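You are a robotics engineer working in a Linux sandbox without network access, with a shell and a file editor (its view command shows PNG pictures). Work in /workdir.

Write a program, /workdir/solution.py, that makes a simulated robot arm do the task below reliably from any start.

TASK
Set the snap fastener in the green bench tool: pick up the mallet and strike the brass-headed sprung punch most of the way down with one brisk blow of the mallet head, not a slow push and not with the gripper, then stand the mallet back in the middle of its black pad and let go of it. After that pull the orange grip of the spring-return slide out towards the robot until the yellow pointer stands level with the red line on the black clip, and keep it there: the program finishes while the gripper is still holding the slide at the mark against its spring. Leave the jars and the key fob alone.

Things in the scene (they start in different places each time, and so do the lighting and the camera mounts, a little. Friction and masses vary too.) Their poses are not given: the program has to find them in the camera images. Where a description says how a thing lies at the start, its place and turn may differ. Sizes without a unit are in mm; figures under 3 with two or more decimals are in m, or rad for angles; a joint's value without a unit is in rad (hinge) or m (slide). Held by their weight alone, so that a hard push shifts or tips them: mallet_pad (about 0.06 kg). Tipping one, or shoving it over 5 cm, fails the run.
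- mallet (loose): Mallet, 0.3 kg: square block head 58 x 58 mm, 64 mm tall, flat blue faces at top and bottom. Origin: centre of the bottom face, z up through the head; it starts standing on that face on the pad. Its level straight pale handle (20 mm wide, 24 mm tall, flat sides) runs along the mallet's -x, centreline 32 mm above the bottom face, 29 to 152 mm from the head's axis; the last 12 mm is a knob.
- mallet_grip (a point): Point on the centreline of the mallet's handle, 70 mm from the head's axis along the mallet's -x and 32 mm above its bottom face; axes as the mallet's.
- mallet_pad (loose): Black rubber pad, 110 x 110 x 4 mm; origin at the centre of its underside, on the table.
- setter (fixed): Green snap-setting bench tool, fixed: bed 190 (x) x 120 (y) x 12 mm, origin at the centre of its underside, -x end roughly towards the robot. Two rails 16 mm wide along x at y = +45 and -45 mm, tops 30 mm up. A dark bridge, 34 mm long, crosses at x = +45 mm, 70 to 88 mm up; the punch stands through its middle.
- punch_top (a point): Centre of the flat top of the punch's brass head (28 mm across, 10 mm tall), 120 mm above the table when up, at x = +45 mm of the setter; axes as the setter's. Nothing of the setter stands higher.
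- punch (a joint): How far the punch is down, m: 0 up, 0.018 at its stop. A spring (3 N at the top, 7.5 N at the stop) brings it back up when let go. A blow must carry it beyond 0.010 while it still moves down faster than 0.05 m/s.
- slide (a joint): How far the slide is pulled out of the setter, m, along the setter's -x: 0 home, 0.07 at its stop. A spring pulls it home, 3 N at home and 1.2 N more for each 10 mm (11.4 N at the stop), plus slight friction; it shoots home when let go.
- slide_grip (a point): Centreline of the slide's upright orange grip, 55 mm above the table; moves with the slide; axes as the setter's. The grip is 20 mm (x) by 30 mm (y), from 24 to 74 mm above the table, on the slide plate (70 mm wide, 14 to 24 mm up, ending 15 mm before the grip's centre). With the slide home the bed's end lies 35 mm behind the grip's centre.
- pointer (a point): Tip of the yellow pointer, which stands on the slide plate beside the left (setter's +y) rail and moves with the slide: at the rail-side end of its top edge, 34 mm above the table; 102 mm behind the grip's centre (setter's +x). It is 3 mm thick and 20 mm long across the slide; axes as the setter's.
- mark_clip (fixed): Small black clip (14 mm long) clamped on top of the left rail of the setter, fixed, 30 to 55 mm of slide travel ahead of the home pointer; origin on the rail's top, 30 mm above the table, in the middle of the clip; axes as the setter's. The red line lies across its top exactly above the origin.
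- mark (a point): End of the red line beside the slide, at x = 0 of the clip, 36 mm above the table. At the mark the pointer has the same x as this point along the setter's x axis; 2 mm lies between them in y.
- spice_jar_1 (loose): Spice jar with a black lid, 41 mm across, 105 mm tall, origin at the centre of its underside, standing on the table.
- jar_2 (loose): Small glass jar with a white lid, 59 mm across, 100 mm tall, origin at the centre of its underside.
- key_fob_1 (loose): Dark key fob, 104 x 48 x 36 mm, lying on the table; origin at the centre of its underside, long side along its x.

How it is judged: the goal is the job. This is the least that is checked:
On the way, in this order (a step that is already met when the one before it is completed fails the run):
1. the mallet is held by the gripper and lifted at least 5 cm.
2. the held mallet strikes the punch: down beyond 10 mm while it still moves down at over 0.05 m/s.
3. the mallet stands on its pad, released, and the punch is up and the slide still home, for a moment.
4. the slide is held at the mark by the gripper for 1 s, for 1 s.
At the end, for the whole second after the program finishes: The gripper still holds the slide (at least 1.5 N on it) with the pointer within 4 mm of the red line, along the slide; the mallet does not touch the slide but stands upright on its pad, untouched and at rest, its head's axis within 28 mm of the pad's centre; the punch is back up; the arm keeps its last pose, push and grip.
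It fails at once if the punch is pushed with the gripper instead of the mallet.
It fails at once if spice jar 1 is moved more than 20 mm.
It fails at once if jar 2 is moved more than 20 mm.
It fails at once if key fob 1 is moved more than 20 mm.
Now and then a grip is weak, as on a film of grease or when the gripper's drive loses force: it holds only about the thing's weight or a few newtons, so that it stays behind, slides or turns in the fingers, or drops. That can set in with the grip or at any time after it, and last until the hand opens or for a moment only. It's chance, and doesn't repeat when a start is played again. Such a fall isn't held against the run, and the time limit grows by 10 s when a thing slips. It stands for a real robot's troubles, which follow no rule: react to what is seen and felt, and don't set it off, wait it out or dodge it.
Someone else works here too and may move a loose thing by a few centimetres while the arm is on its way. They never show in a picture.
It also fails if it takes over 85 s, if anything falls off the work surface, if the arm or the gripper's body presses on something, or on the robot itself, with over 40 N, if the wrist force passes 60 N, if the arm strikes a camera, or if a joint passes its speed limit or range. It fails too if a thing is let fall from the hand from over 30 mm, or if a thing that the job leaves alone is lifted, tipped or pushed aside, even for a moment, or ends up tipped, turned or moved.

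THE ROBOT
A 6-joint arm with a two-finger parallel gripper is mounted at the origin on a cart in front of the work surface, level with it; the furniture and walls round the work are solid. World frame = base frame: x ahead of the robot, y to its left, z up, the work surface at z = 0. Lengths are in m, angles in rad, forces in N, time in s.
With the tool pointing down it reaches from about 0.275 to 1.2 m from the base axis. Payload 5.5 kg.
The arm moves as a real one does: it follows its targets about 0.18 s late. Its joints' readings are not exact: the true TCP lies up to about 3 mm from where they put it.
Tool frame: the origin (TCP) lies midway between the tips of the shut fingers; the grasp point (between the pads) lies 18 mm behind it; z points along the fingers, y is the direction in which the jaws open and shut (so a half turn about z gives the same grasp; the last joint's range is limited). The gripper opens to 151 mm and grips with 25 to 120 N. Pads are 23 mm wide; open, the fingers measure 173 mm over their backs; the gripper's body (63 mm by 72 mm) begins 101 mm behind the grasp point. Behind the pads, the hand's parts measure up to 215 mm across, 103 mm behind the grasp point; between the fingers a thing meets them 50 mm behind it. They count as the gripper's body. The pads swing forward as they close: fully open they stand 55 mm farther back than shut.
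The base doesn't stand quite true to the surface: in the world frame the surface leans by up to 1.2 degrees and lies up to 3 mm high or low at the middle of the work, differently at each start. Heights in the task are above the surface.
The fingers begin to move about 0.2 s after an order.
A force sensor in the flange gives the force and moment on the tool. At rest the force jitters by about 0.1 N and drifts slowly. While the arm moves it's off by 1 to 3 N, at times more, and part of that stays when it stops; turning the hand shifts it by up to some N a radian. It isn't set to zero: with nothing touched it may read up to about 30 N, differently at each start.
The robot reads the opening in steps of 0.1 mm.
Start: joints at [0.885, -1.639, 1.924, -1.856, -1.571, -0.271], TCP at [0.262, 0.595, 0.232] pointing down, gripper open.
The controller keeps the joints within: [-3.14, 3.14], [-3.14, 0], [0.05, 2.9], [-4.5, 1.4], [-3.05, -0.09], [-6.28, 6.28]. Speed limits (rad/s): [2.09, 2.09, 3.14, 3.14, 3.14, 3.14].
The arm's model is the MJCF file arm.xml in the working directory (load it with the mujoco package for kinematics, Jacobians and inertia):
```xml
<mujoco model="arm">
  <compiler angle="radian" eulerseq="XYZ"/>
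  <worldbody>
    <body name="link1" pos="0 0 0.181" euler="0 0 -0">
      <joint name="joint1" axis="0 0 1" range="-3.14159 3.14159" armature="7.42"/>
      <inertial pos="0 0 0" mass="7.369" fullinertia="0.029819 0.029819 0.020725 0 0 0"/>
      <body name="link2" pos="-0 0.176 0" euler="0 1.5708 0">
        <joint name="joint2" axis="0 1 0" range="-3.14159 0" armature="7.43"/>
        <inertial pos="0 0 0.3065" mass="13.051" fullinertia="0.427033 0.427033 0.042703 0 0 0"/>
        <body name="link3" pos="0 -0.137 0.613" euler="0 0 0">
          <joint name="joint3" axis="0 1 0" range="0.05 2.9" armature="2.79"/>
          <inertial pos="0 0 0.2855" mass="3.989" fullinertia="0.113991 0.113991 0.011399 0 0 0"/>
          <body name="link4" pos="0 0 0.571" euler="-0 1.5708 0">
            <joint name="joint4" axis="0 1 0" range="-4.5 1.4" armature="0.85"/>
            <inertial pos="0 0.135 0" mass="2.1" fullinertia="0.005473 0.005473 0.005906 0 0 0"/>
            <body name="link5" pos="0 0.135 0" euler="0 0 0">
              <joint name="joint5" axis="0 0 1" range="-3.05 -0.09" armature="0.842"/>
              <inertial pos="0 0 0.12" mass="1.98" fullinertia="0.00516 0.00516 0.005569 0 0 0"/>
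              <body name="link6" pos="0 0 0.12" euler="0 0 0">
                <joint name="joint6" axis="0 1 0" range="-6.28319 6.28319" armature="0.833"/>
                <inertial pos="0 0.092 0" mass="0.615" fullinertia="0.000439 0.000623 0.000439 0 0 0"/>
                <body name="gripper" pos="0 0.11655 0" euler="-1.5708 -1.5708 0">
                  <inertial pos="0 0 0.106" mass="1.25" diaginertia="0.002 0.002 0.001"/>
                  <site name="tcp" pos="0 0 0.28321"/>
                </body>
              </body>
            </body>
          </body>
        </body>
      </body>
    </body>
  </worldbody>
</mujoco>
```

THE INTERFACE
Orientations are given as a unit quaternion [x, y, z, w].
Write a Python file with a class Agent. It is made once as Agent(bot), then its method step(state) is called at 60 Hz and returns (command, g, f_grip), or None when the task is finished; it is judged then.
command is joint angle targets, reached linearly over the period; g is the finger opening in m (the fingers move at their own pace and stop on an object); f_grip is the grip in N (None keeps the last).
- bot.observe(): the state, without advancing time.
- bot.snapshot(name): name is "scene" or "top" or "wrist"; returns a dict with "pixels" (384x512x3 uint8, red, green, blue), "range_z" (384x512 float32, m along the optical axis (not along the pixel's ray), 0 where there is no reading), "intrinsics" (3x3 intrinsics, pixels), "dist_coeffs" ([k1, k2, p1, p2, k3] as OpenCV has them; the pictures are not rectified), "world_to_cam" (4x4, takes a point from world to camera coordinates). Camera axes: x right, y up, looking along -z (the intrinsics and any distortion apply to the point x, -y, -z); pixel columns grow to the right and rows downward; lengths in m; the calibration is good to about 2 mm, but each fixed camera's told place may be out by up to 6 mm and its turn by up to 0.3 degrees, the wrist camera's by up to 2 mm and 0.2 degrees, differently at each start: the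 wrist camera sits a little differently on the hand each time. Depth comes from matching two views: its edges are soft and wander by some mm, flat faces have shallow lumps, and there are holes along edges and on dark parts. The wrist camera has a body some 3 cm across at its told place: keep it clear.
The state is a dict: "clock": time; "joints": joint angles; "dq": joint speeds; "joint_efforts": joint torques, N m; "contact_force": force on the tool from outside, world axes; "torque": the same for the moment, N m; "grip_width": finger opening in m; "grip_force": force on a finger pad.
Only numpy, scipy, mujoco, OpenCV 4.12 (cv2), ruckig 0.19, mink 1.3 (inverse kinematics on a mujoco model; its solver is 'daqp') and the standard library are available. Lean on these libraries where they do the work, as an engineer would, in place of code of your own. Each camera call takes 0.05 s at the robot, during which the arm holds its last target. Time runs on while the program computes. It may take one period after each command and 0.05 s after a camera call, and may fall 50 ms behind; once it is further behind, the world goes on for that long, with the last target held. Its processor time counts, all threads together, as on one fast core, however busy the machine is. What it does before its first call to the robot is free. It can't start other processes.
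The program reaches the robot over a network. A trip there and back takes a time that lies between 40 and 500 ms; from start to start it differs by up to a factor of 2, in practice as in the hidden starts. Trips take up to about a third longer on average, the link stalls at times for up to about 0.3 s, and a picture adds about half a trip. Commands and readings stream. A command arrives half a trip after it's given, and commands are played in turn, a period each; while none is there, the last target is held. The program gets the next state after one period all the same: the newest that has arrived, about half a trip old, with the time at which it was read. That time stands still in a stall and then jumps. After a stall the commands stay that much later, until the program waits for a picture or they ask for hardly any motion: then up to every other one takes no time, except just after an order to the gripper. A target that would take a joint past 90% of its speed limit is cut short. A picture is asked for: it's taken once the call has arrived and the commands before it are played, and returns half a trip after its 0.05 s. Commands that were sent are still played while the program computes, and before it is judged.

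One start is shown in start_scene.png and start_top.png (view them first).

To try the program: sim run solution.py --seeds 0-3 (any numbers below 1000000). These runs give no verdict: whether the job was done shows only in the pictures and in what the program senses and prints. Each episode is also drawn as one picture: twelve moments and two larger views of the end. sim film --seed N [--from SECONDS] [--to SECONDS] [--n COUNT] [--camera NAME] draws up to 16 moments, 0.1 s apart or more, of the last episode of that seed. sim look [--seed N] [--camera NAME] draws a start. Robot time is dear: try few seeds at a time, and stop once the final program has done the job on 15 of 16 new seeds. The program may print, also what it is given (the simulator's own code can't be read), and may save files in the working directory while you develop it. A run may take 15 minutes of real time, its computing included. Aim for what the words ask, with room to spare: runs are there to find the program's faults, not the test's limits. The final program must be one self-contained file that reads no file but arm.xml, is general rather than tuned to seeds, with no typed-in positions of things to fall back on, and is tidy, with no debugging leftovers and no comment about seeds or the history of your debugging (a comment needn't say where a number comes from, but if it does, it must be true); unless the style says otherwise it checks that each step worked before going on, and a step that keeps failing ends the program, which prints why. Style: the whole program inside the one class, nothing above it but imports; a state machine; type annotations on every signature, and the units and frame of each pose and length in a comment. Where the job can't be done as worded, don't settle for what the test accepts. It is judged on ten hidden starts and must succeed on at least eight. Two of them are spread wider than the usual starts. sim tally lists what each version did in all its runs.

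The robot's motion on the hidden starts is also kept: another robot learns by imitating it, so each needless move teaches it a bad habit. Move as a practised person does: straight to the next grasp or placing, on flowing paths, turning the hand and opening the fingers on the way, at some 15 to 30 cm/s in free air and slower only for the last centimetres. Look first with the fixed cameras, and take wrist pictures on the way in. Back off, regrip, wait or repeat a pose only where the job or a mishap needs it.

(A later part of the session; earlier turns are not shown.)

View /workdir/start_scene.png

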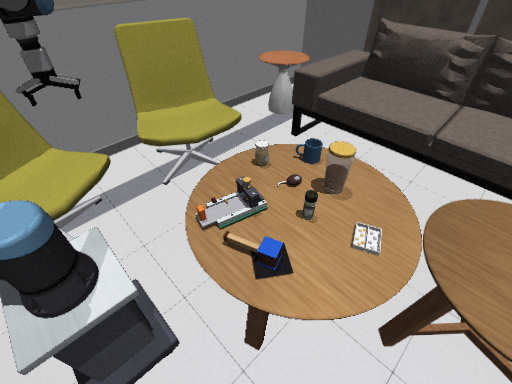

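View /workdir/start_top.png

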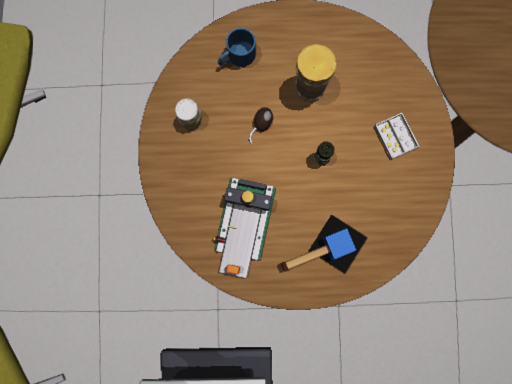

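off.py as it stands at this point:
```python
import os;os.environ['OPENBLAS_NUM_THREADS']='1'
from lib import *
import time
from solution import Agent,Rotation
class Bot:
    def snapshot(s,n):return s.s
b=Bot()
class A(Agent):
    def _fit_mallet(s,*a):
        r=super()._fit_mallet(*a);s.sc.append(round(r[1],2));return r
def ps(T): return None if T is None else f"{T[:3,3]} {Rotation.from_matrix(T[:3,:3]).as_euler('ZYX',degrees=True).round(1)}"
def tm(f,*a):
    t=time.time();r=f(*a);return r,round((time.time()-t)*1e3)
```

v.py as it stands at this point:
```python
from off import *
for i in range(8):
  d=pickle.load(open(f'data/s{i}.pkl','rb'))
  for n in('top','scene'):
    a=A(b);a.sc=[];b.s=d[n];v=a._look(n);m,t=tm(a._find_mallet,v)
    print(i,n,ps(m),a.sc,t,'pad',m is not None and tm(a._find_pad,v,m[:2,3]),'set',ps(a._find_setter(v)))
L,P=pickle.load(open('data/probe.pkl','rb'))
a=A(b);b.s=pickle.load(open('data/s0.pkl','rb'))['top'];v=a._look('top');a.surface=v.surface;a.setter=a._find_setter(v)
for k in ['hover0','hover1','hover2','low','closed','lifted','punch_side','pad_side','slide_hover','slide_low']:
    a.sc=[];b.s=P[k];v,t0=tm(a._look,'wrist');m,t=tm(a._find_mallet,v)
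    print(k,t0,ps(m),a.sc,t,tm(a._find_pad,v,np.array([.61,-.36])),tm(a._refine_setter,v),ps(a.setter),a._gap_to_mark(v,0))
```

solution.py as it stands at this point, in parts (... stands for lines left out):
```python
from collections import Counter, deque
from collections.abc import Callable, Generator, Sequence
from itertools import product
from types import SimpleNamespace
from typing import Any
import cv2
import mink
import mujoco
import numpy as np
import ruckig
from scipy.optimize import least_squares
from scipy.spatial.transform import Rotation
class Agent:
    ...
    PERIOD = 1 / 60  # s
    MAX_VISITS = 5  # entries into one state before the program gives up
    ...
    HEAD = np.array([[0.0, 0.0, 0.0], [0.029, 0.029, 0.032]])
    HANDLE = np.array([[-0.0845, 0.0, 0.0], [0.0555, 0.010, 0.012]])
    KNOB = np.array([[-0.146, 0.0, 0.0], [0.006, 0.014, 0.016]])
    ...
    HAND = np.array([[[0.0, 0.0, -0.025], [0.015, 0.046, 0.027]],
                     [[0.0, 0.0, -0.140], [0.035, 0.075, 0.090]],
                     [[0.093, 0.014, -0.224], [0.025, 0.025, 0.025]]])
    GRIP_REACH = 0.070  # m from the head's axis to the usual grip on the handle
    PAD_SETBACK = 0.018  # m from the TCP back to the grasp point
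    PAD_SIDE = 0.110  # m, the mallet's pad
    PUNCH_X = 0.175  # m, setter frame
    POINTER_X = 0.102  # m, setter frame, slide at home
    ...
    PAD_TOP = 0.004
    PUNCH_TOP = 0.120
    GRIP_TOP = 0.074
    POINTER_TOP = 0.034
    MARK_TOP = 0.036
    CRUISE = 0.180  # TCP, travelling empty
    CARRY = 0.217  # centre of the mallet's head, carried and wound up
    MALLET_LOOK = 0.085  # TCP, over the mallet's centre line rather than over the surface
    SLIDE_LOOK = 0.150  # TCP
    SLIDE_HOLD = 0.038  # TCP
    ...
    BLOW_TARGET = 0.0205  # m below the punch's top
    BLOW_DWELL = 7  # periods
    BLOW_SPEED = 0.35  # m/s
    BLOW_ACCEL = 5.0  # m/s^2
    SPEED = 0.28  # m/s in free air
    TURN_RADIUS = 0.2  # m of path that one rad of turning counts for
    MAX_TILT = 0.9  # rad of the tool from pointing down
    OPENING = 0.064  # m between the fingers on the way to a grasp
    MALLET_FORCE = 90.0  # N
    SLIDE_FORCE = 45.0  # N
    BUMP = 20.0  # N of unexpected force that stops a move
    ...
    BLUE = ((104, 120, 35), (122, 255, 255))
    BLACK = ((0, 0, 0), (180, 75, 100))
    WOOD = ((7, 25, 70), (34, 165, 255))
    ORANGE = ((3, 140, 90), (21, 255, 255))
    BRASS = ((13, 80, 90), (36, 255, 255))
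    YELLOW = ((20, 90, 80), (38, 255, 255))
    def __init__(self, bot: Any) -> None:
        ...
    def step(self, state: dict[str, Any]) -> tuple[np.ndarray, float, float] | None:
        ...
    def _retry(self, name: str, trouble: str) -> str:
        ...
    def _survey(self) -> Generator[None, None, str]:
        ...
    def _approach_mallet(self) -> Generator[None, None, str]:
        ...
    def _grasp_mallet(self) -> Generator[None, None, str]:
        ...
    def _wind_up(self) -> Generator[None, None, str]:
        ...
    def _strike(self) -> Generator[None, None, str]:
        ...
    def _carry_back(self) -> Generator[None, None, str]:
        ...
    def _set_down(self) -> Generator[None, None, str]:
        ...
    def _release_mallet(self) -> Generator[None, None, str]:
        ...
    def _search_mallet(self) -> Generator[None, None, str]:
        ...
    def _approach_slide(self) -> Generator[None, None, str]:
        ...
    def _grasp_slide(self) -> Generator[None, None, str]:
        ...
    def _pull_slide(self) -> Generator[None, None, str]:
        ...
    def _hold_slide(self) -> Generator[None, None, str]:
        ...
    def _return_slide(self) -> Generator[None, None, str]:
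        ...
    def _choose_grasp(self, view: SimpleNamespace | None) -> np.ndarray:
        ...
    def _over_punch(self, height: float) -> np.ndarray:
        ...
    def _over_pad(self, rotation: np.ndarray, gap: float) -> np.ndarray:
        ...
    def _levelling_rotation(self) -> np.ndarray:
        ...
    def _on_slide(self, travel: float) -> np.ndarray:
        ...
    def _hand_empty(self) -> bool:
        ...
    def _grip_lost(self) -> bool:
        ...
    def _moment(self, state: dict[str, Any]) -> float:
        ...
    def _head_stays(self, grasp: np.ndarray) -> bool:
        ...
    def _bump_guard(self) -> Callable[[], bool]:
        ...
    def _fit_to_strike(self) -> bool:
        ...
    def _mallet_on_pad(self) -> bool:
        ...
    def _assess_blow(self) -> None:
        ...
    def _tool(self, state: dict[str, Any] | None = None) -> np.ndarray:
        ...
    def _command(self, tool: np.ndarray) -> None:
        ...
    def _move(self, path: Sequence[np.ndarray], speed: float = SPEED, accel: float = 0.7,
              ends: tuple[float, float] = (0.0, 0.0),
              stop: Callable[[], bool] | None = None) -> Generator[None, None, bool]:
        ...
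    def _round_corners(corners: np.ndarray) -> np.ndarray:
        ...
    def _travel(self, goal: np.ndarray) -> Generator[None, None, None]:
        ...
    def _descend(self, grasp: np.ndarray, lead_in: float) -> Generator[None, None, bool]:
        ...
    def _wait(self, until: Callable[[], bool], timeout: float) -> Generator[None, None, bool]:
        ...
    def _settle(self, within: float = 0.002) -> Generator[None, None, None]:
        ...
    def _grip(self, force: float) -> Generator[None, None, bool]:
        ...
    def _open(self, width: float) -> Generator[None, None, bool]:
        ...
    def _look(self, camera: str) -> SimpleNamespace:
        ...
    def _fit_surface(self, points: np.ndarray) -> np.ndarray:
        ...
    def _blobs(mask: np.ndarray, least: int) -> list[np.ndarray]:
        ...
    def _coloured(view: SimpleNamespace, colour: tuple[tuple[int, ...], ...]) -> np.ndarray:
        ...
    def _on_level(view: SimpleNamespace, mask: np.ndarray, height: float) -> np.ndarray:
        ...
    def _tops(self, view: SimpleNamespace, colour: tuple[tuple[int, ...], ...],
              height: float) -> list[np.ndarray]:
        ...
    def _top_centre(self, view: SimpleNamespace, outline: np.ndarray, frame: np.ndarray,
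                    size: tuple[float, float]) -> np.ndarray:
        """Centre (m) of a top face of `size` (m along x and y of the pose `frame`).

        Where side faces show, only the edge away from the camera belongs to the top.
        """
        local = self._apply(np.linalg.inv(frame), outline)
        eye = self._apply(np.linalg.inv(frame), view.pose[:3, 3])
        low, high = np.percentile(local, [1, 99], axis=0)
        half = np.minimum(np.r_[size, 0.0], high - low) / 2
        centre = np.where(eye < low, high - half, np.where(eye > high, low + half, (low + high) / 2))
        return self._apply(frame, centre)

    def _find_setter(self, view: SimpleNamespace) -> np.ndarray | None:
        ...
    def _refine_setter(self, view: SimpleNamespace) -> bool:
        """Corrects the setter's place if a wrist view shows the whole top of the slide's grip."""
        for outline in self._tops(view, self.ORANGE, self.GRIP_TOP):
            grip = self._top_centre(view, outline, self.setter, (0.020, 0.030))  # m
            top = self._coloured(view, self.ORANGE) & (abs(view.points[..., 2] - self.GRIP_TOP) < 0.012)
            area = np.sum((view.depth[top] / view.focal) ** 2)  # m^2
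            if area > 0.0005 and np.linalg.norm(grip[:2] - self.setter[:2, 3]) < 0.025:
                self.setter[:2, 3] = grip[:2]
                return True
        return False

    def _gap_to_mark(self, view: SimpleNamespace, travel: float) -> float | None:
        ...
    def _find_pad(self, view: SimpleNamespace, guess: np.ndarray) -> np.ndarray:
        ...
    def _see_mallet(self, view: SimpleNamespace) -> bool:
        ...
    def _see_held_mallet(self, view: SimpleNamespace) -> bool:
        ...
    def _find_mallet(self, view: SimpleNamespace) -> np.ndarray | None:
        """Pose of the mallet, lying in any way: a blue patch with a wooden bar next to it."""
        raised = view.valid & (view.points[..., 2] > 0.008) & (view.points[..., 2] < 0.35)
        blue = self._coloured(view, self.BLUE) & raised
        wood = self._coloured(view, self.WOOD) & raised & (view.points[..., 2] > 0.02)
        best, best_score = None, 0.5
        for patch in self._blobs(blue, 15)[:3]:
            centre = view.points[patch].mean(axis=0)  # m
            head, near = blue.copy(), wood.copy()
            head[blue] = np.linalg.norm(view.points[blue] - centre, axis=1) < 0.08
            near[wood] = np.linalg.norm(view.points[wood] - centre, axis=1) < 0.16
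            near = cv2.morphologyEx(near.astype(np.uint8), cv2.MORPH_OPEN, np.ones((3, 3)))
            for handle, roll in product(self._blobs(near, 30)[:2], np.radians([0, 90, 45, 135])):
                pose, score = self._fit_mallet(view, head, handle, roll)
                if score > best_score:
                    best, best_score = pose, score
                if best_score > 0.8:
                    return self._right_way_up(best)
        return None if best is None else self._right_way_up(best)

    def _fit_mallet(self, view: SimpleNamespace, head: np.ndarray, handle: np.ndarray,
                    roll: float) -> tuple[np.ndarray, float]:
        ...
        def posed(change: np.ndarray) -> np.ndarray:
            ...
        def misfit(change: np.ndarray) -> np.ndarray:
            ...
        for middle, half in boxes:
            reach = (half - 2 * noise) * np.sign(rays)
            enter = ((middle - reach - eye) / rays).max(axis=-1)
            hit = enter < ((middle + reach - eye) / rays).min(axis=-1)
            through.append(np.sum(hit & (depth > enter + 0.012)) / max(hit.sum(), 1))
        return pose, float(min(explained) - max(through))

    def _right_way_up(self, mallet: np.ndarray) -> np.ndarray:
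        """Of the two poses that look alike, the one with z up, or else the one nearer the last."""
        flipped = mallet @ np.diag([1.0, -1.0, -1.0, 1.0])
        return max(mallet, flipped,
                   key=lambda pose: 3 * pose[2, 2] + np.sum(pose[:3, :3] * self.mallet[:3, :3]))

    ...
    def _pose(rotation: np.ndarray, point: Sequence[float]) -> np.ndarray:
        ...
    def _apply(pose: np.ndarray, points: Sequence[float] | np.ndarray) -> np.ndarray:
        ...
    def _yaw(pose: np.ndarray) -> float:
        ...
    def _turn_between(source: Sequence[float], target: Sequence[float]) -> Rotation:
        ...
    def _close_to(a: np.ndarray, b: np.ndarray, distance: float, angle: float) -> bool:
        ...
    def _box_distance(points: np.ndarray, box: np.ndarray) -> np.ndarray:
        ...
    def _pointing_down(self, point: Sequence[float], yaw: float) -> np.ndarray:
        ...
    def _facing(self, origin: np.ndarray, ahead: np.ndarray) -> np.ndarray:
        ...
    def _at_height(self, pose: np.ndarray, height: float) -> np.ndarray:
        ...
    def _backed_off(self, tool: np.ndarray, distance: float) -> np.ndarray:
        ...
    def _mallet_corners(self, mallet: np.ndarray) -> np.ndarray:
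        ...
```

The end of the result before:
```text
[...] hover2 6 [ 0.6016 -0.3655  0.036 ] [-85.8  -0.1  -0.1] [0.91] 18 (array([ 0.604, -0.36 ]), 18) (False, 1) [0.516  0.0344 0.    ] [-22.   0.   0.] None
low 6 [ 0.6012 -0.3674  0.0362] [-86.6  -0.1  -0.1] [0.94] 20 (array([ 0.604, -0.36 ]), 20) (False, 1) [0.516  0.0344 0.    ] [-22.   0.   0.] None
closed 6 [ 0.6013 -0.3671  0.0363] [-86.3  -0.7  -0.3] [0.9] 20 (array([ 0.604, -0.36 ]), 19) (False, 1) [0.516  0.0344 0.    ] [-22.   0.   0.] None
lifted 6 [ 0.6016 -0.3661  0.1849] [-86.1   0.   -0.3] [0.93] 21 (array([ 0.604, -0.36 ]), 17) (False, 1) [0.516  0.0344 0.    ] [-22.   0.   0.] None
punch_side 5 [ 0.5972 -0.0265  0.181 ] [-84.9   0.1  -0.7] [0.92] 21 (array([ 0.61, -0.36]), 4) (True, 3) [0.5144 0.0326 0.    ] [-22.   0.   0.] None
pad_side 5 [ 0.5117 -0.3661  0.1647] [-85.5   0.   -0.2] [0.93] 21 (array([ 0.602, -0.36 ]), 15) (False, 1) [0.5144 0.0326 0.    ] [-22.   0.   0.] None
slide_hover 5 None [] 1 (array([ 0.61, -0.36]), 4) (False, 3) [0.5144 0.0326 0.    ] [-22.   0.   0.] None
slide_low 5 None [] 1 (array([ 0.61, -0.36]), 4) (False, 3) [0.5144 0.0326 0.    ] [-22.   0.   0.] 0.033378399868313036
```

```bash
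cd /workdir; cat > v.py <<'E'
from off import *
L,P=pickle.load(open('data/probe.pkl','rb'))
a=A(b);b.s=pickle.load(open('data/s0.pkl','rb'))['top'];v=a._look('top');a.surface=v.surface;a.setter=a._find_setter(v)
out=[]
for k,(r,c) in [('slide_hover',(110,100)),('slide_low',(170,0)),('punch_side',(90,200))]:
    b.s=P[k];v=a._look('wrist')
    for tol in(.012,.02):
      top=a._coloured(v,a.ORANGE)&(abs(v.points[...,2]-.074)<tol);print(k,np.sum((v.depth[top]/v.focal)**2))
    for o in a._tops(v,a.ORANGE,.074): print(np.percentile(a._apply(np.linalg.inv(a.setter),o),[1,99],axis=0))
    H,S,V=cv2.split(v.hsv);red=((H<6)|(H>172))&(S>140)&(V>60)
    m=np.dstack([a._coloured(v,a.YELLOW),a._coloured(v,a.ORANGE),red]).astype('u1')*255
    for nm,mm,h in(('y',a._coloured(v,a.YELLOW),.034),('r',red,.036)):
      for bl in a._blobs(mm,15):print(nm,bl.sum(),np.percentile(a._apply(np.linalg.inv(a.setter),a._on_level(v,bl,h)),[1,50,99],axis=0)[:,:2].T.ravel(),np.median(v.hsv[bl],0))
    out.append(cv2.resize(np.hstack([P[k]['pixels'][r:r+125,c:c+190,::-1],m[r:r+125,c:c+190]]),None,fx=4,fy=4,interpolation=0))
cv2.imwrite('pics/a.png',np.vstack(out))
E
python v.py
```

View /workdir/pics/a.png

```text
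slide_hover 0.0004970387174224118
slide_hover 0.0005780292591716686
[[-0.0109 -0.0243  0.074 ]
 [ 0.0069  0.0116  0.074 ]]
y 184 [0.1969 0.2026 0.2117 0.0024 0.0155 0.0308] [ 20.  137.  104.5]
y 148 [ 0.1644  0.1704  0.1763 -0.0101 -0.0038  0.0016] [ 20.  139.   95.5]
y 124 [0.0971 0.0996 0.1027 0.0127 0.0237 0.0333] [ 25.  159.  180.5]
slide_low 0.0002378000102724954
slide_low 0.0003274204622125517
[[-0.0209 -0.0282  0.074 ]
 [ 0.0056 -0.0014  0.074 ]]
y 357 [0.093  0.0973 0.1019 0.0114 0.0223 0.0336] [ 25. 173. 112.]
y 27 [0.0565 0.0592 0.0647 0.056  0.0599 0.0613] [ 20. 137. 112.]
r 174 [0.0641 0.0663 0.0685 0.0367 0.0467 0.0578] [  1. 195. 138.]
punch_side 0.0005794250483446001
punch_side 0.0006665774204309156
[[-0.0108 -0.0187  0.074 ]
 [ 0.0168  0.0128  0.074 ]]
y 1618 [ 0.1741  0.1953  0.2142 -0.0057  0.0128  0.0314] [ 22. 135. 232.]
y 42 [0.2774 0.2805 0.284  0.0761 0.0798 0.0844] [ 22.   96.5 132.5]
```

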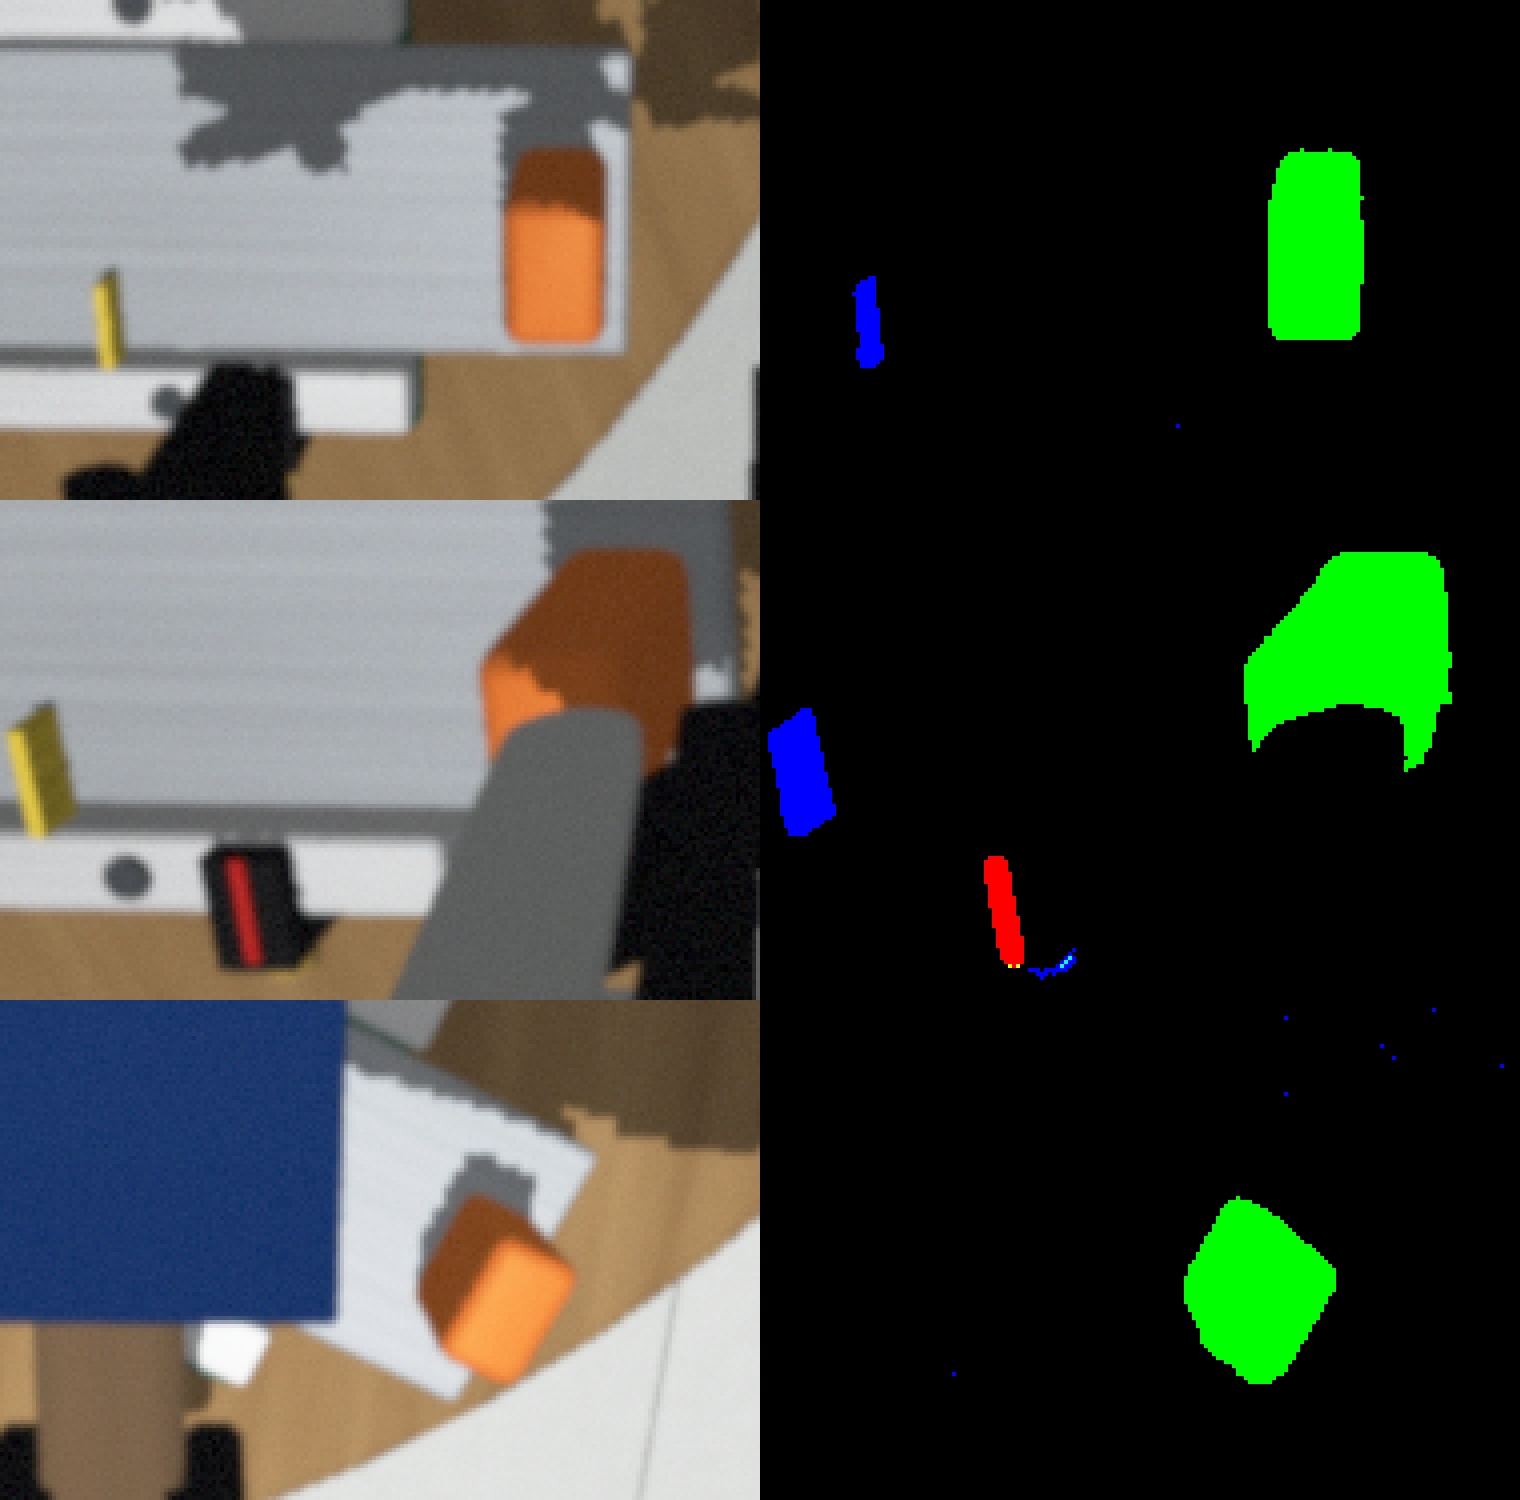

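```bash
cd /workdir; python - <<'E'
s=open('solution.py').read()
s=s.replace('area > 0.0005','area > 0.0004').replace('np.percentile(local, [1, 99], axis=0)','np.percentile(local, [0.5, 99.5], axis=0)')
s=s.replace('''                    return self._right_way_up(best)
        return None if best is None else self._right_way_up(best)
''','''                    return self._refine_by_face(view, self._right_way_up(best))
        return None if best is None else self._refine_by_face(view, self._right_way_up(best))
''')
s=s.replace('''    def _right_way_up(''','''    def _refine_by_face(self, view: SimpleNamespace, mallet: np.ndarray) -> np.ndarray:
        """Improves a pose of the mallet by the plane and outline of its top face, if all in view."""
        blue = self._coloured(view, self.BLUE) & view.valid
        local = self._apply(np.linalg.inv(mallet), view.points[blue])  # m, mallet frame
        inner = local[np.all(abs(local - [0.0, 0.0, self.HEAD[1, 2]]) < [0.021, 0.021, 0.008], axis=1)]
        if len(inner) < 150:
            return mallet
        slope_x, slope_y, height = np.linalg.lstsq(np.c_[inner[:, :2], np.ones(len(inner))],
                                                   inner[:, 2], rcond=None)[0]
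        tilt = self._turn_between([0.0, 0.0, 1.0], [-slope_x, -slope_y, 1.0])
        face = mallet @ self._pose(tilt.as_matrix(), [0.0, 0.0, height])  # pose
        eye = self._apply(np.linalg.inv(face), view.pose[:3, 3])  # m, frame of the face
        rays = view.rays[blue] @ face[:3, :3]
        outline = (eye - rays * eye[2] / rays[:, 2:])[:, :2]  # m, frame of the face
        outline = outline[np.all(abs(outline) < 0.038, axis=1)]
        centre, sides, degrees = cv2.minAreaRect(outline.astype(np.float32))
        if np.max(abs(np.array(sides) - 2 * self.HEAD[1, 0])) < 0.003:
            turn = Rotation.from_euler("z", (degrees + 45) % 90 - 45, degrees=True)
            face = face @ self._pose(turn.as_matrix(), [*centre, 0.0])
        return face @ self._pose(np.eye(3), [0.0, 0.0, -self.HEAD[1, 2]])

    def _right_way_up(''')
open('solution.py','w').write(s)
E
cat > harness.txt <<'E'

import pickle
Base=Agent
class Spy:
    def __init__(s,bot,ag): s.b=bot;s.ag=ag;s.pics=[]
    def observe(s): return s.b.observe()
    def snapshot(s,n):
        r=s.b.snapshot(n);s.pics.append(dict(r,cam=n,state=s.ag.running.__name__,t=s.b.observe()['clock'],setter=s.ag.setter.copy(),surface=s.ag.surface.copy(),mallet=s.ag.mallet.copy(),pad=s.ag.pad.copy(),travel=s.ag.travel));return r
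def ps(T): return f"{(T[:3,3]*1e3).round(1)} {Rotation.from_matrix(T[:3,:3]).as_euler('ZYX',degrees=True).round(1)}"
class Agent(Base):
    def __init__(s,bot):
        np.set_printoptions(suppress=True)
        super().__init__(Spy(bot,s));s.log=[];s.cur=None;s.t0=0;s.done_fault=False
    def fault(s,st,r): return r
    def step(s,st):
        try: r=super().step(st)
        except Exception:
            import traceback;print(traceback.format_exc());r=None
        if s.running is not s.cur:
            s.cur=s.running;s.t0=st['clock']
            if VERBOSE: print('  %.1f'%st['clock'],s.cur.__name__,'M',ps(s.mallet),'H',ps(s.in_hand),'pad',(s.pad*1e3).round(),'S',(s.setter[:2,3]*1e3).round(1),'tr %.1f'%(s.travel*1e3))
        s.log.append((st,s.commanded.q,s.cur.__name__,s.opening))
        if r is None:
            f='data/r%d.pkl'%(int(abs(s.bot.pics[1]['world_to_cam']).sum()*1e7)%10000);pickle.dump((s.log,s.bot.pics),open(f,'wb'));print(f);return None
        return s.fault(st,r)
E
cat > mk.sh <<'E'
(cat solution.py; echo "VERBOSE=${1:-1}"; cat harness.txt $2) > dev.py
E
sh mk.sh; sim run dev.py --seeds 0-2
```

```text
seed 0: ran (39.4 s, 0.56 s of it while the program computed)
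  peaks (forces smoothed over 0.04 s; joint_speed as a share of its limit): {'wrist_N': 7.58, 'joint_speed': 0.39}
  printed:
      0.0 _approach_mallet M [ 604.4 -368.8   36.9] [-87.2  -1.    1.2] H [0. 0. 0.] [0. 0. 0.] pad [ 606. -357.] S [515.   32.9] tr 0.0
      5.2 _grasp_mallet M [ 601.3 -370.    36.1] [-86.   0.   0.] H [87.5  0.  19. ] [   0.   -22.9 -180. ] pad [ 604. -361.] S [515.   32.9] tr 0.0
      7.7 _carry_back M [ 601.9 -368.2   36.1] [-86.1   0.    0. ] H [87.5  0.  19. ] [   0.   -22.9 -180. ] pad [ 604. -361.] S [515.   32.9] tr 0.0
      8.4 _set_down M [ 603.  -355.1   77.8] [-86.2   0.3  -0. ] H [78.3 -0.4 16.6] [  0.3 -23.2 179.9] pad [ 604. -359.] S [515.   32.9] tr 0.0
      9.6 _release_mallet M [ 603.  -355.1   77.8] [-86.2   0.3  -0. ] H [78.3 -0.4 16.6] [  0.3 -23.2 179.9] pad [ 604. -359.] S [515.   32.9] tr 0.0
      10.1 _approach_mallet M [ 604.3 -358.7   36.1] [-86.4   0.    0. ] H [-0. -0. 16.] [ 90.  -0. 135.] pad [ 604. -359.] S [515.   32.9] tr 0.0
      11.4 _grasp_mallet M [ 604.6 -366.5   36.1] [-85.6   0.    0. ] H [82.2 -0.  66.6] [   0.   -45.8 -180. ] pad [ 602. -359.] S [515.   32.9] tr 0.0
      14.4 _carry_back M [ 604.4 -361.8   36.1] [-85.6   0.    0. ] H [82.2 -0.  66.6] [   0.   -45.8 -180. ] pad [ 602. -359.] S [515.   32.9] tr 0.0
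      15.0 _set_down M [ 604.1 -359.6   77.5] [-86.   0.   0.] H [79.4 -0.8 66.4] [  0.7 -45.8 179.6] pad [ 604. -357.] S [515.   32.9] tr 0.0
      16.4 _release_mallet M [ 604.1 -359.6   77.5] [-86.   0.   0.] H [79.4 -0.8 66.4] [  0.7 -45.8 179.6] pad [ 604. -357.] S [515.   32.9] tr 0.0
      16.9 _approach_mallet M [ 604.2 -356.    36.2] [-85.9   0.    0. ] H [ 70.   0. -18.] [   0.    0. -180.] pad [ 604. -357.] S [515.   32.9] tr 0.0
      18.5 _grasp_mallet M [ 603.3 -358.4   36.1] [-85.9   0.    0. ] H [87.5  0.  19. ] [   0.   -22.9 -180. ] pad [ 602. -361.] S [515.   32.9] tr 0.0
      21.4 _carry_back M [ 603.  -349.7   36.1] [-86.1   0.    0. ] H [87.5  0.  19. ] [   0.   -22.9 -180. ] pad [ 602. -361.] S [515.   32.9] tr 0.0
      22.1 _set_down M [ 605.  -364.9   78.3] [-86.3   0.4   0. ] H [94.6 -1.6 23.6] [  0.3 -23.3 179.9] pad [ 604. -359.] S [515.   32.9] tr 0.0
      23.3 _release_mallet M [ 605.  -364.9   78.3] [-86.3   0.4   0. ] H [94.6 -1.6 23.6] [  0.3 -23.3 179.9] pad [ 604. -359.] S [515.   32.9] tr 0.0
      23.8 _approach_mallet M [ 604.2 -358.2   36.1] [-85.7   0.    0. ] H [ 70.   0. -18.] [   0.    0. -180.] pad [ 604. -359.] S [515.   32.9] tr 0.0
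      25.1 _grasp_mallet M [ 602.6 -359.    36.1] [-86.2   0.    0. ] H [87.5  0.  19. ] [   0.   -22.9 -180. ] pad [ 604. -359.] S [515.   32.9] tr 0.0
      28.4 _carry_back M [ 602.5 -350.    36.1] [-86.6   0.    0. ] H [87.5  0.  19. ] [   0.   -22.9 -180. ] pad [ 604. -359.] S [515.   32.9] tr 0.0
      29.0 _set_down M [ 605.6 -363.4   77. ] [-86.7   0.5   0. ] H [94.8 -1.4 23.7] [  0.2 -23.4 180. ] pad [ 604. -359.] S [515.   32.9] tr 0.0
      30.6 _release_mallet M [ 605.6 -363.4   77. ] [-86.7   0.5   0. ] H [94.8 -1.4 23.7] [  0.2 -23.4 180. ] pad [ 604. -359.] S [515.   32.9] tr 0.0
      31.1 _approach_mallet M [ 604.4 -358.3   36.1] [-86.4   0.    0. ] H [ 70.   0. -18.] [   0.    0. -180.] pad [ 604. -359.] S [515.   32.9] tr 0.0
      32.4 _grasp_mallet M [ 602.8 -358.9   36.1] [-86.6   0.    0. ] H [87.5  0.  19. ] [   0.   -22.9 -180. ] pad [ 604. -359.] S [515.   32.9] tr 0.0
      35.3 _carry_back M [ 602.6 -350.1   36.1] [-86.7   0.    0. ] H [87.5  0.  19. ] [   0.   -22.9 -180. ] pad [ 604. -359.] S [515.   32.9] tr 0.0
      36.0 _set_down M [ 605.9 -363.9   78.2] [-86.8   0.4  -0. ] H [94.8 -1.6 23.7] [  0.1 -23.3 179.9] pad [ 604. -359.] S [515.   32.9] tr 0.0
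      37.2 _release_mallet M [ 605.9 -363.9   78.2] [-86.8   0.4  -0. ] H [94.8 -1.6 23.7] [  0.1 -23.3 179.9] pad [ 604. -359.] S [515.   32.9] tr 0.0
    Giving up at approach_mallet: .
    data/r3813.pkl
seed 1: stopped at 13.69 s: the arm or the gripper's body pressed on something with over 40 N (13.69 s, 0.33 s of it while the program computed)
  peaks (forces smoothed over 0.04 s; joint_speed as a share of its limit): {'wrist_N': 7.19, 'joint_speed': 0.82}
  printed:
      0.0 _approach_mallet M [ 452.8 -382.8   34. ] [-43.9  -4.2   7.2] H [0. 0. 0.] [0. 0. 0.] pad [ 451. -383.] S [520.1 -69.4] tr 0.0
      4.8 _grasp_mallet M [ 454.3 -387.2   36. ] [-43.7   0.    0. ] H [87.5  0.  19. ] [   0.   -22.9 -180. ] pad [ 455. -391.] S [520.1 -69.4] tr 0.0
      7.7 _carry_back M [ 450.  -382.5   36. ] [-44.6   0.    0. ] H [87.5  0.  19. ] [   0.   -22.9 -180. ] pad [ 455. -391.] S [520.1 -69.4] tr 0.0
      8.3 _set_down M [ 449.9 -381.8   74. ] [-45.4   1.8  -0. ] H [79.3 -2.1 21.5] [  0.9 -24.7 179.7] pad [ 455. -391.] S [520.1 -69.4] tr 0.0
      9.7 _release_mallet M [ 449.9 -381.8   74. ] [-45.4   1.8  -0. ] H [79.3 -2.1 21.5] [  0.9 -24.7 179.7] pad [ 455. -391.] S [520.1 -69.4] tr 0.0
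      10.2 _approach_mallet M [ 454.4 -389.8   36. ] [-45.   0.   0.] H [-0. -0. 16.] [ 90.  -0. 135.] pad [ 455. -391.] S [520.1 -69.4] tr 0.0
      11.6 _grasp_mallet M [ 463.  -398.3   36.1] [-44.4   0.    0. ] H [82.2 -0.  66.6] [   0.   -45.8 -180. ] pad [ 455. -391.] S [520.1 -69.4] tr 0.0
seed 2: ran (44.52 s, 5.41 s of it while the program computed)
  peaks (forces smoothed over 0.04 s; joint_speed as a share of its limit): {'wrist_N': 5.33, 'joint_speed': 0.62}
  printed:
      0.0 _approach_mallet M [ 626.3 -341.    36.8] [-64.9   4.7  -2.7] H [0. 0. 0.] [0. 0. 0.] pad [ 620. -349.] S [506.8 -34.5] tr 0.0
      4.9 _grasp_mallet M [ 616.5 -348.7   35.9] [-66.2   0.    0. ] H [82.2 -0.  66.6] [   0.   -45.8 -180. ] pad [ 616. -351.] S [506.8 -34.5] tr 0.0
      8.3 _carry_back M [ 617.7 -346.2   35.9] [-64.7   0.    0. ] H [82.2 -0.  66.6] [   0.   -45.8 -180. ] pad [ 616. -351.] S [506.8 -34.5] tr 0.0
      8.9 _set_down M [ 614.7 -345.8   76.2] [-66.2   0.2  -0.1] H [77.4  0.1 65.1] [  0.3 -46.  179.8] pad [ 614. -349.] S [506.8 -34.5] tr 0.0
      10.7 _release_mallet M [ 614.7 -345.8   76.2] [-66.2   0.2  -0.1] H [77.4  0.1 65.1] [  0.3 -46.  179.8] pad [ 614. -349.] S [506.8 -34.5] tr 0.0
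      11.2 _approach_mallet M [ 615.9 -351.    35.9] [-66.3   0.    0. ] H [ 70.   0. -18.] [   0.    0. -180.] pad [ 614. -349.] S [506.8 -34.5] tr 0.0
      13.2 _grasp_mallet M [ 615.4 -351.8   36. ] [-65.4   0.    0. ] H [87.5  0.  19. ] [   0.   -22.9 -180. ] pad [ 616. -351.] S [506.8 -34.5] tr 0.0
      16.1 _carry_back M [ 612.  -343.4   36. ] [-65.8   0.    0. ] H [87.5  0.  19. ] [   0.   -22.9 -180. ] pad [ 616. -351.] S [506.8 -34.5] tr 0.0
      16.8 _set_down M [ 619.9 -357.9   82.4] [-66.3   0.3  -0. ] H [95.3 -0.5 23.6] [  0.5 -23.2 179.8] pad [ 616. -351.] S [506.8 -34.5] tr 0.0
      18.6 _release_mallet M [ 619.9 -357.9   82.4] [-66.3   0.3  -0. ] H [95.3 -0.5 23.6] [  0.5 -23.2 179.8] pad [ 616. -351.] S [506.8 -34.5] tr 0.0
      19.1 _approach_mallet M [ 615.  -350.1   36. ] [-66.7   0.    0. ] H [ 70.   0. -18.] [   0.    0. -180.] pad [ 616. -351.] S [506.8 -34.5] tr 0.0
      21.1 _grasp_mallet M [ 615.2 -351.1   35.9] [-65.7   0.    0. ] H [87.5  0.  19. ] [   0.   -22.9 -180. ] pad [ 616. -351.] S [506.8 -34.5] tr 0.0
      24.0 _carry_back M [ 612.  -342.8   36. ] [-65.9   0.    0. ] H [87.5  0.  19. ] [   0.   -22.9 -180. ] pad [ 616. -351.] S [506.8 -34.5] tr 0.0
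      24.6 _set_down M [ 618.3 -355.1   77.3] [-66.5   0.2  -0.1] H [94.8 -0.3 23.4] [  0.6 -23.2 179.7] pad [ 616. -351.] S [506.8 -34.5] tr 0.0
      26.4 _release_mallet M [ 618.3 -355.1   77.3] [-66.5   0.2  -0.1] H [94.8 -0.3 23.4] [  0.6 -23.2 179.7] pad [ 616. -351.] S [506.8 -34.5] tr 0.0
      26.9 _approach_mallet M [ 615.6 -350.5   36. ] [-66.5   0.    0. ] H [ 70.   0. -18.] [   0.    0. -180.] pad [ 616. -351.] S [506.8 -34.5] tr 0.0
      28.6 _grasp_mallet M [ 615.8 -351.3   36. ] [-66.6   0.    0. ] H [87.5  0.  19. ] [   0.   -22.9 -180. ] pad [ 616. -351.] S [506.8 -34.5] tr 0.0
      31.6 _carry_back M [ 612.3 -343.2   36. ] [-66.8   0.    0. ] H [87.5  0.  19. ] [   0.   -22.9 -180. ] pad [ 616. -351.] S [506.8 -34.5] tr 0.0
      32.2 _set_down M [ 619.4 -354.9   77.8] [-66.7   0.4   0. ] H [94.7 -1.4 23.3] [  -0.   -23.3 -180. ] pad [ 616. -351.] S [506.8 -34.5] tr 0.0
      33.9 _release_mallet M [ 619.4 -354.9   77.8] [-66.7   0.4   0. ] H [94.7 -1.4 23.3] [  -0.   -23.3 -180. ] pad [ 616. -351.] S [506.8 -34.5] tr 0.0
      34.4 _approach_mallet M [ 615.3 -350.2   36. ] [-66.8   0.    0. ] H [ 70.   0. -18.] [   0.    0. -180.] pad [ 616. -351.] S [506.8 -34.5] tr 0.0
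      36.3 _grasp_mallet M [ 614.7 -351.7   36. ] [-66.4   0.    0. ] H [87.5  0.  19. ] [   0.   -22.9 -180. ] pad [ 616. -351.] S [506.8 -34.5] tr 0.0
      39.8 _carry_back M [ 611.4 -342.9   36. ] [-66.8   0.    0. ] H [87.5  0.  19. ] [   0.   -22.9 -180. ] pad [ 616. -351.] S [506.8 -34.5] tr 0.0
      40.4 _set_down M [ 618.8 -356.4   79.7] [-66.9   0.3  -0.1] H [95.1 -0.4 23.5] [  0.2 -23.2 179.9] pad [ 616. -351.] S [506.8 -34.5] tr 0.0
      42.1 _release_mallet M [ 618.8 -356.4   79.7] [-66.9   0.3  -0.1] H [95.1 -0.4 23.5] [  0.2 -23.2 179.9] pad [ 616. -351.] S [506.8 -34.5] tr 0.0
    Giving up at approach_mallet: .
    data/r8020.pkl
seed 0 drawn, picture: /workdir/pics/film_12_0.png
seed 1 drawn, picture: /workdir/pics/film_12_1.png
seed 2 drawn, picture: /workdir/pics/film_12_2.png
3 run
```

View /workdir/pics/film_12_1.png

```bash
cd /workdir; cat >> off.py <<'E'
def replay(p,a=None):
    a=a or A(b);a.sc=[];b.s=p
    for k in('setter','surface','mallet','pad','travel'):setattr(a,k,np.copy(p[k]))
    return a,a._look(p['cam'])
def sheet(ims,f='pics/a.png',n=3):
    ims=list(ims);ims+=[np.zeros_like(ims[0])]*(-len(ims)%n)
    cv2.imwrite(f,np.vstack([np.hstack(ims[i:i+n]) for i in range(0,len(ims),n)])[...,::-1])
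E
cat > v.py <<'E'
from off import *
L,P=pickle.load(open('data/r8020.pkl','rb'));o=[]
for p in P[1:10]:
    a,v=replay(p);m,t=tm(a._find_mallet,v);print(p['state'],ps(m),a.sc,t)
    r=v.valid&(v.points[...,2]>.02)
    o+=[p['pixels'],np.dstack([a._coloured(v,a.WOOD)&r,a._coloured(v,a.BLACK),a._coloured(v,a.BLUE)&r]).astype('u1')*255]
sheet(o[2:14],n=4)
E
python v.py
```

View /workdir/pics/a.png

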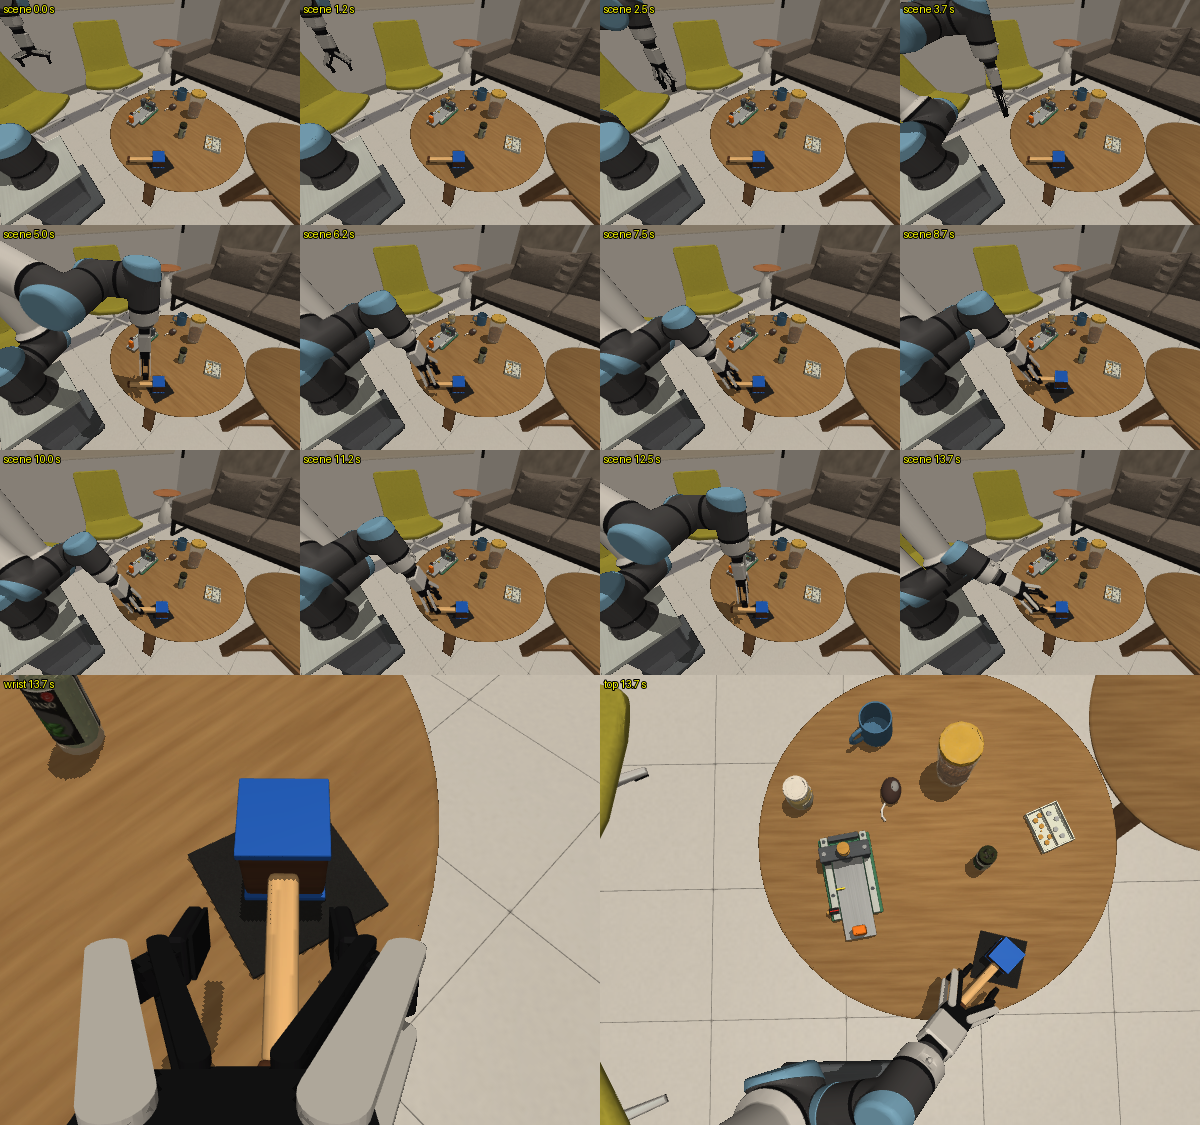

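```text
_survey [ 0.6263 -0.341   0.0368] [-64.9   4.7  -2.7] [0.91] 25
_approach_mallet [ 0.6165 -0.3487  0.0359] [-66.2  -0.1  -0. ] [0.9] 20
_grasp_mallet [ 0.6177 -0.3462  0.0359] [-64.7  -0.4   0.1] [0.69, 0.55, 0.69, 0.55, 0.21, 0.23, 0.2, 0.18, 0.69, 0.53, 0.53, 0.7, 0.18, 0.2, -0.08, -0.1, 0.69, 0.56, 0.55, 0.56, 0.19, 0.19, 0.18, 0.19] 483
_set_down [ 0.6147 -0.3458  0.0762] [-66.2   0.2  -0.1] [0.73, 0.63, 0.64, 0.66, 0.1, 0.01, 0.0, 0.01, 0.73, 0.64, 0.73, 0.66, 0.06, -0.03, -0.33, 0.06, 0.73, 0.67, 0.63, 0.67, 0.17, 0.06, 0.1, 0.01] 522
_release_mallet [ 0.6159 -0.351   0.0359] [-66.3  -0.    0. ] [0.73, 0.59, 0.59, 0.59, 0.13, 0.16, 0.13, 0.16, 0.73, 0.59, 0.59, 0.73, 0.69, 0.68, -0.11, -0.23, 0.73, 0.59, 0.73, 0.59, 0.18, 0.18, 0.17, 0.18] 458
_approach_mallet [ 0.6154 -0.3518  0.036 ] [-65.4  -0.3   0. ] [0.91] 20
_grasp_mallet [ 0.612  -0.3434  0.036 ] [-65.8  -0.   -0. ] [0.81] 22
_set_down [ 0.6199 -0.3579  0.0824] [-66.3   0.3  -0. ] [0.76, 0.69, 0.66, 0.68, -0.28, 0.02, -0.33, -0.28, 0.77, 0.67, 0.69, 0.77, -0.28, -0.35, -0.33, -0.28, 0.77, 0.7, 0.77, 0.7, -0.28, -0.08, -0.45, -0.28] 449
_release_mallet [ 0.615  -0.3501  0.036 ] [-66.7  -0.    0. ] [0.77, 0.66, 0.64, 0.66, -0.43, -0.42, -0.39, -0.41, 0.77, 0.61, 0.77, 0.61, -0.46, -0.47, -0.42, -0.45, 0.77, 0.67, 0.63, 0.68, -0.4, -0.42, -0.38, -0.46] 564
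```

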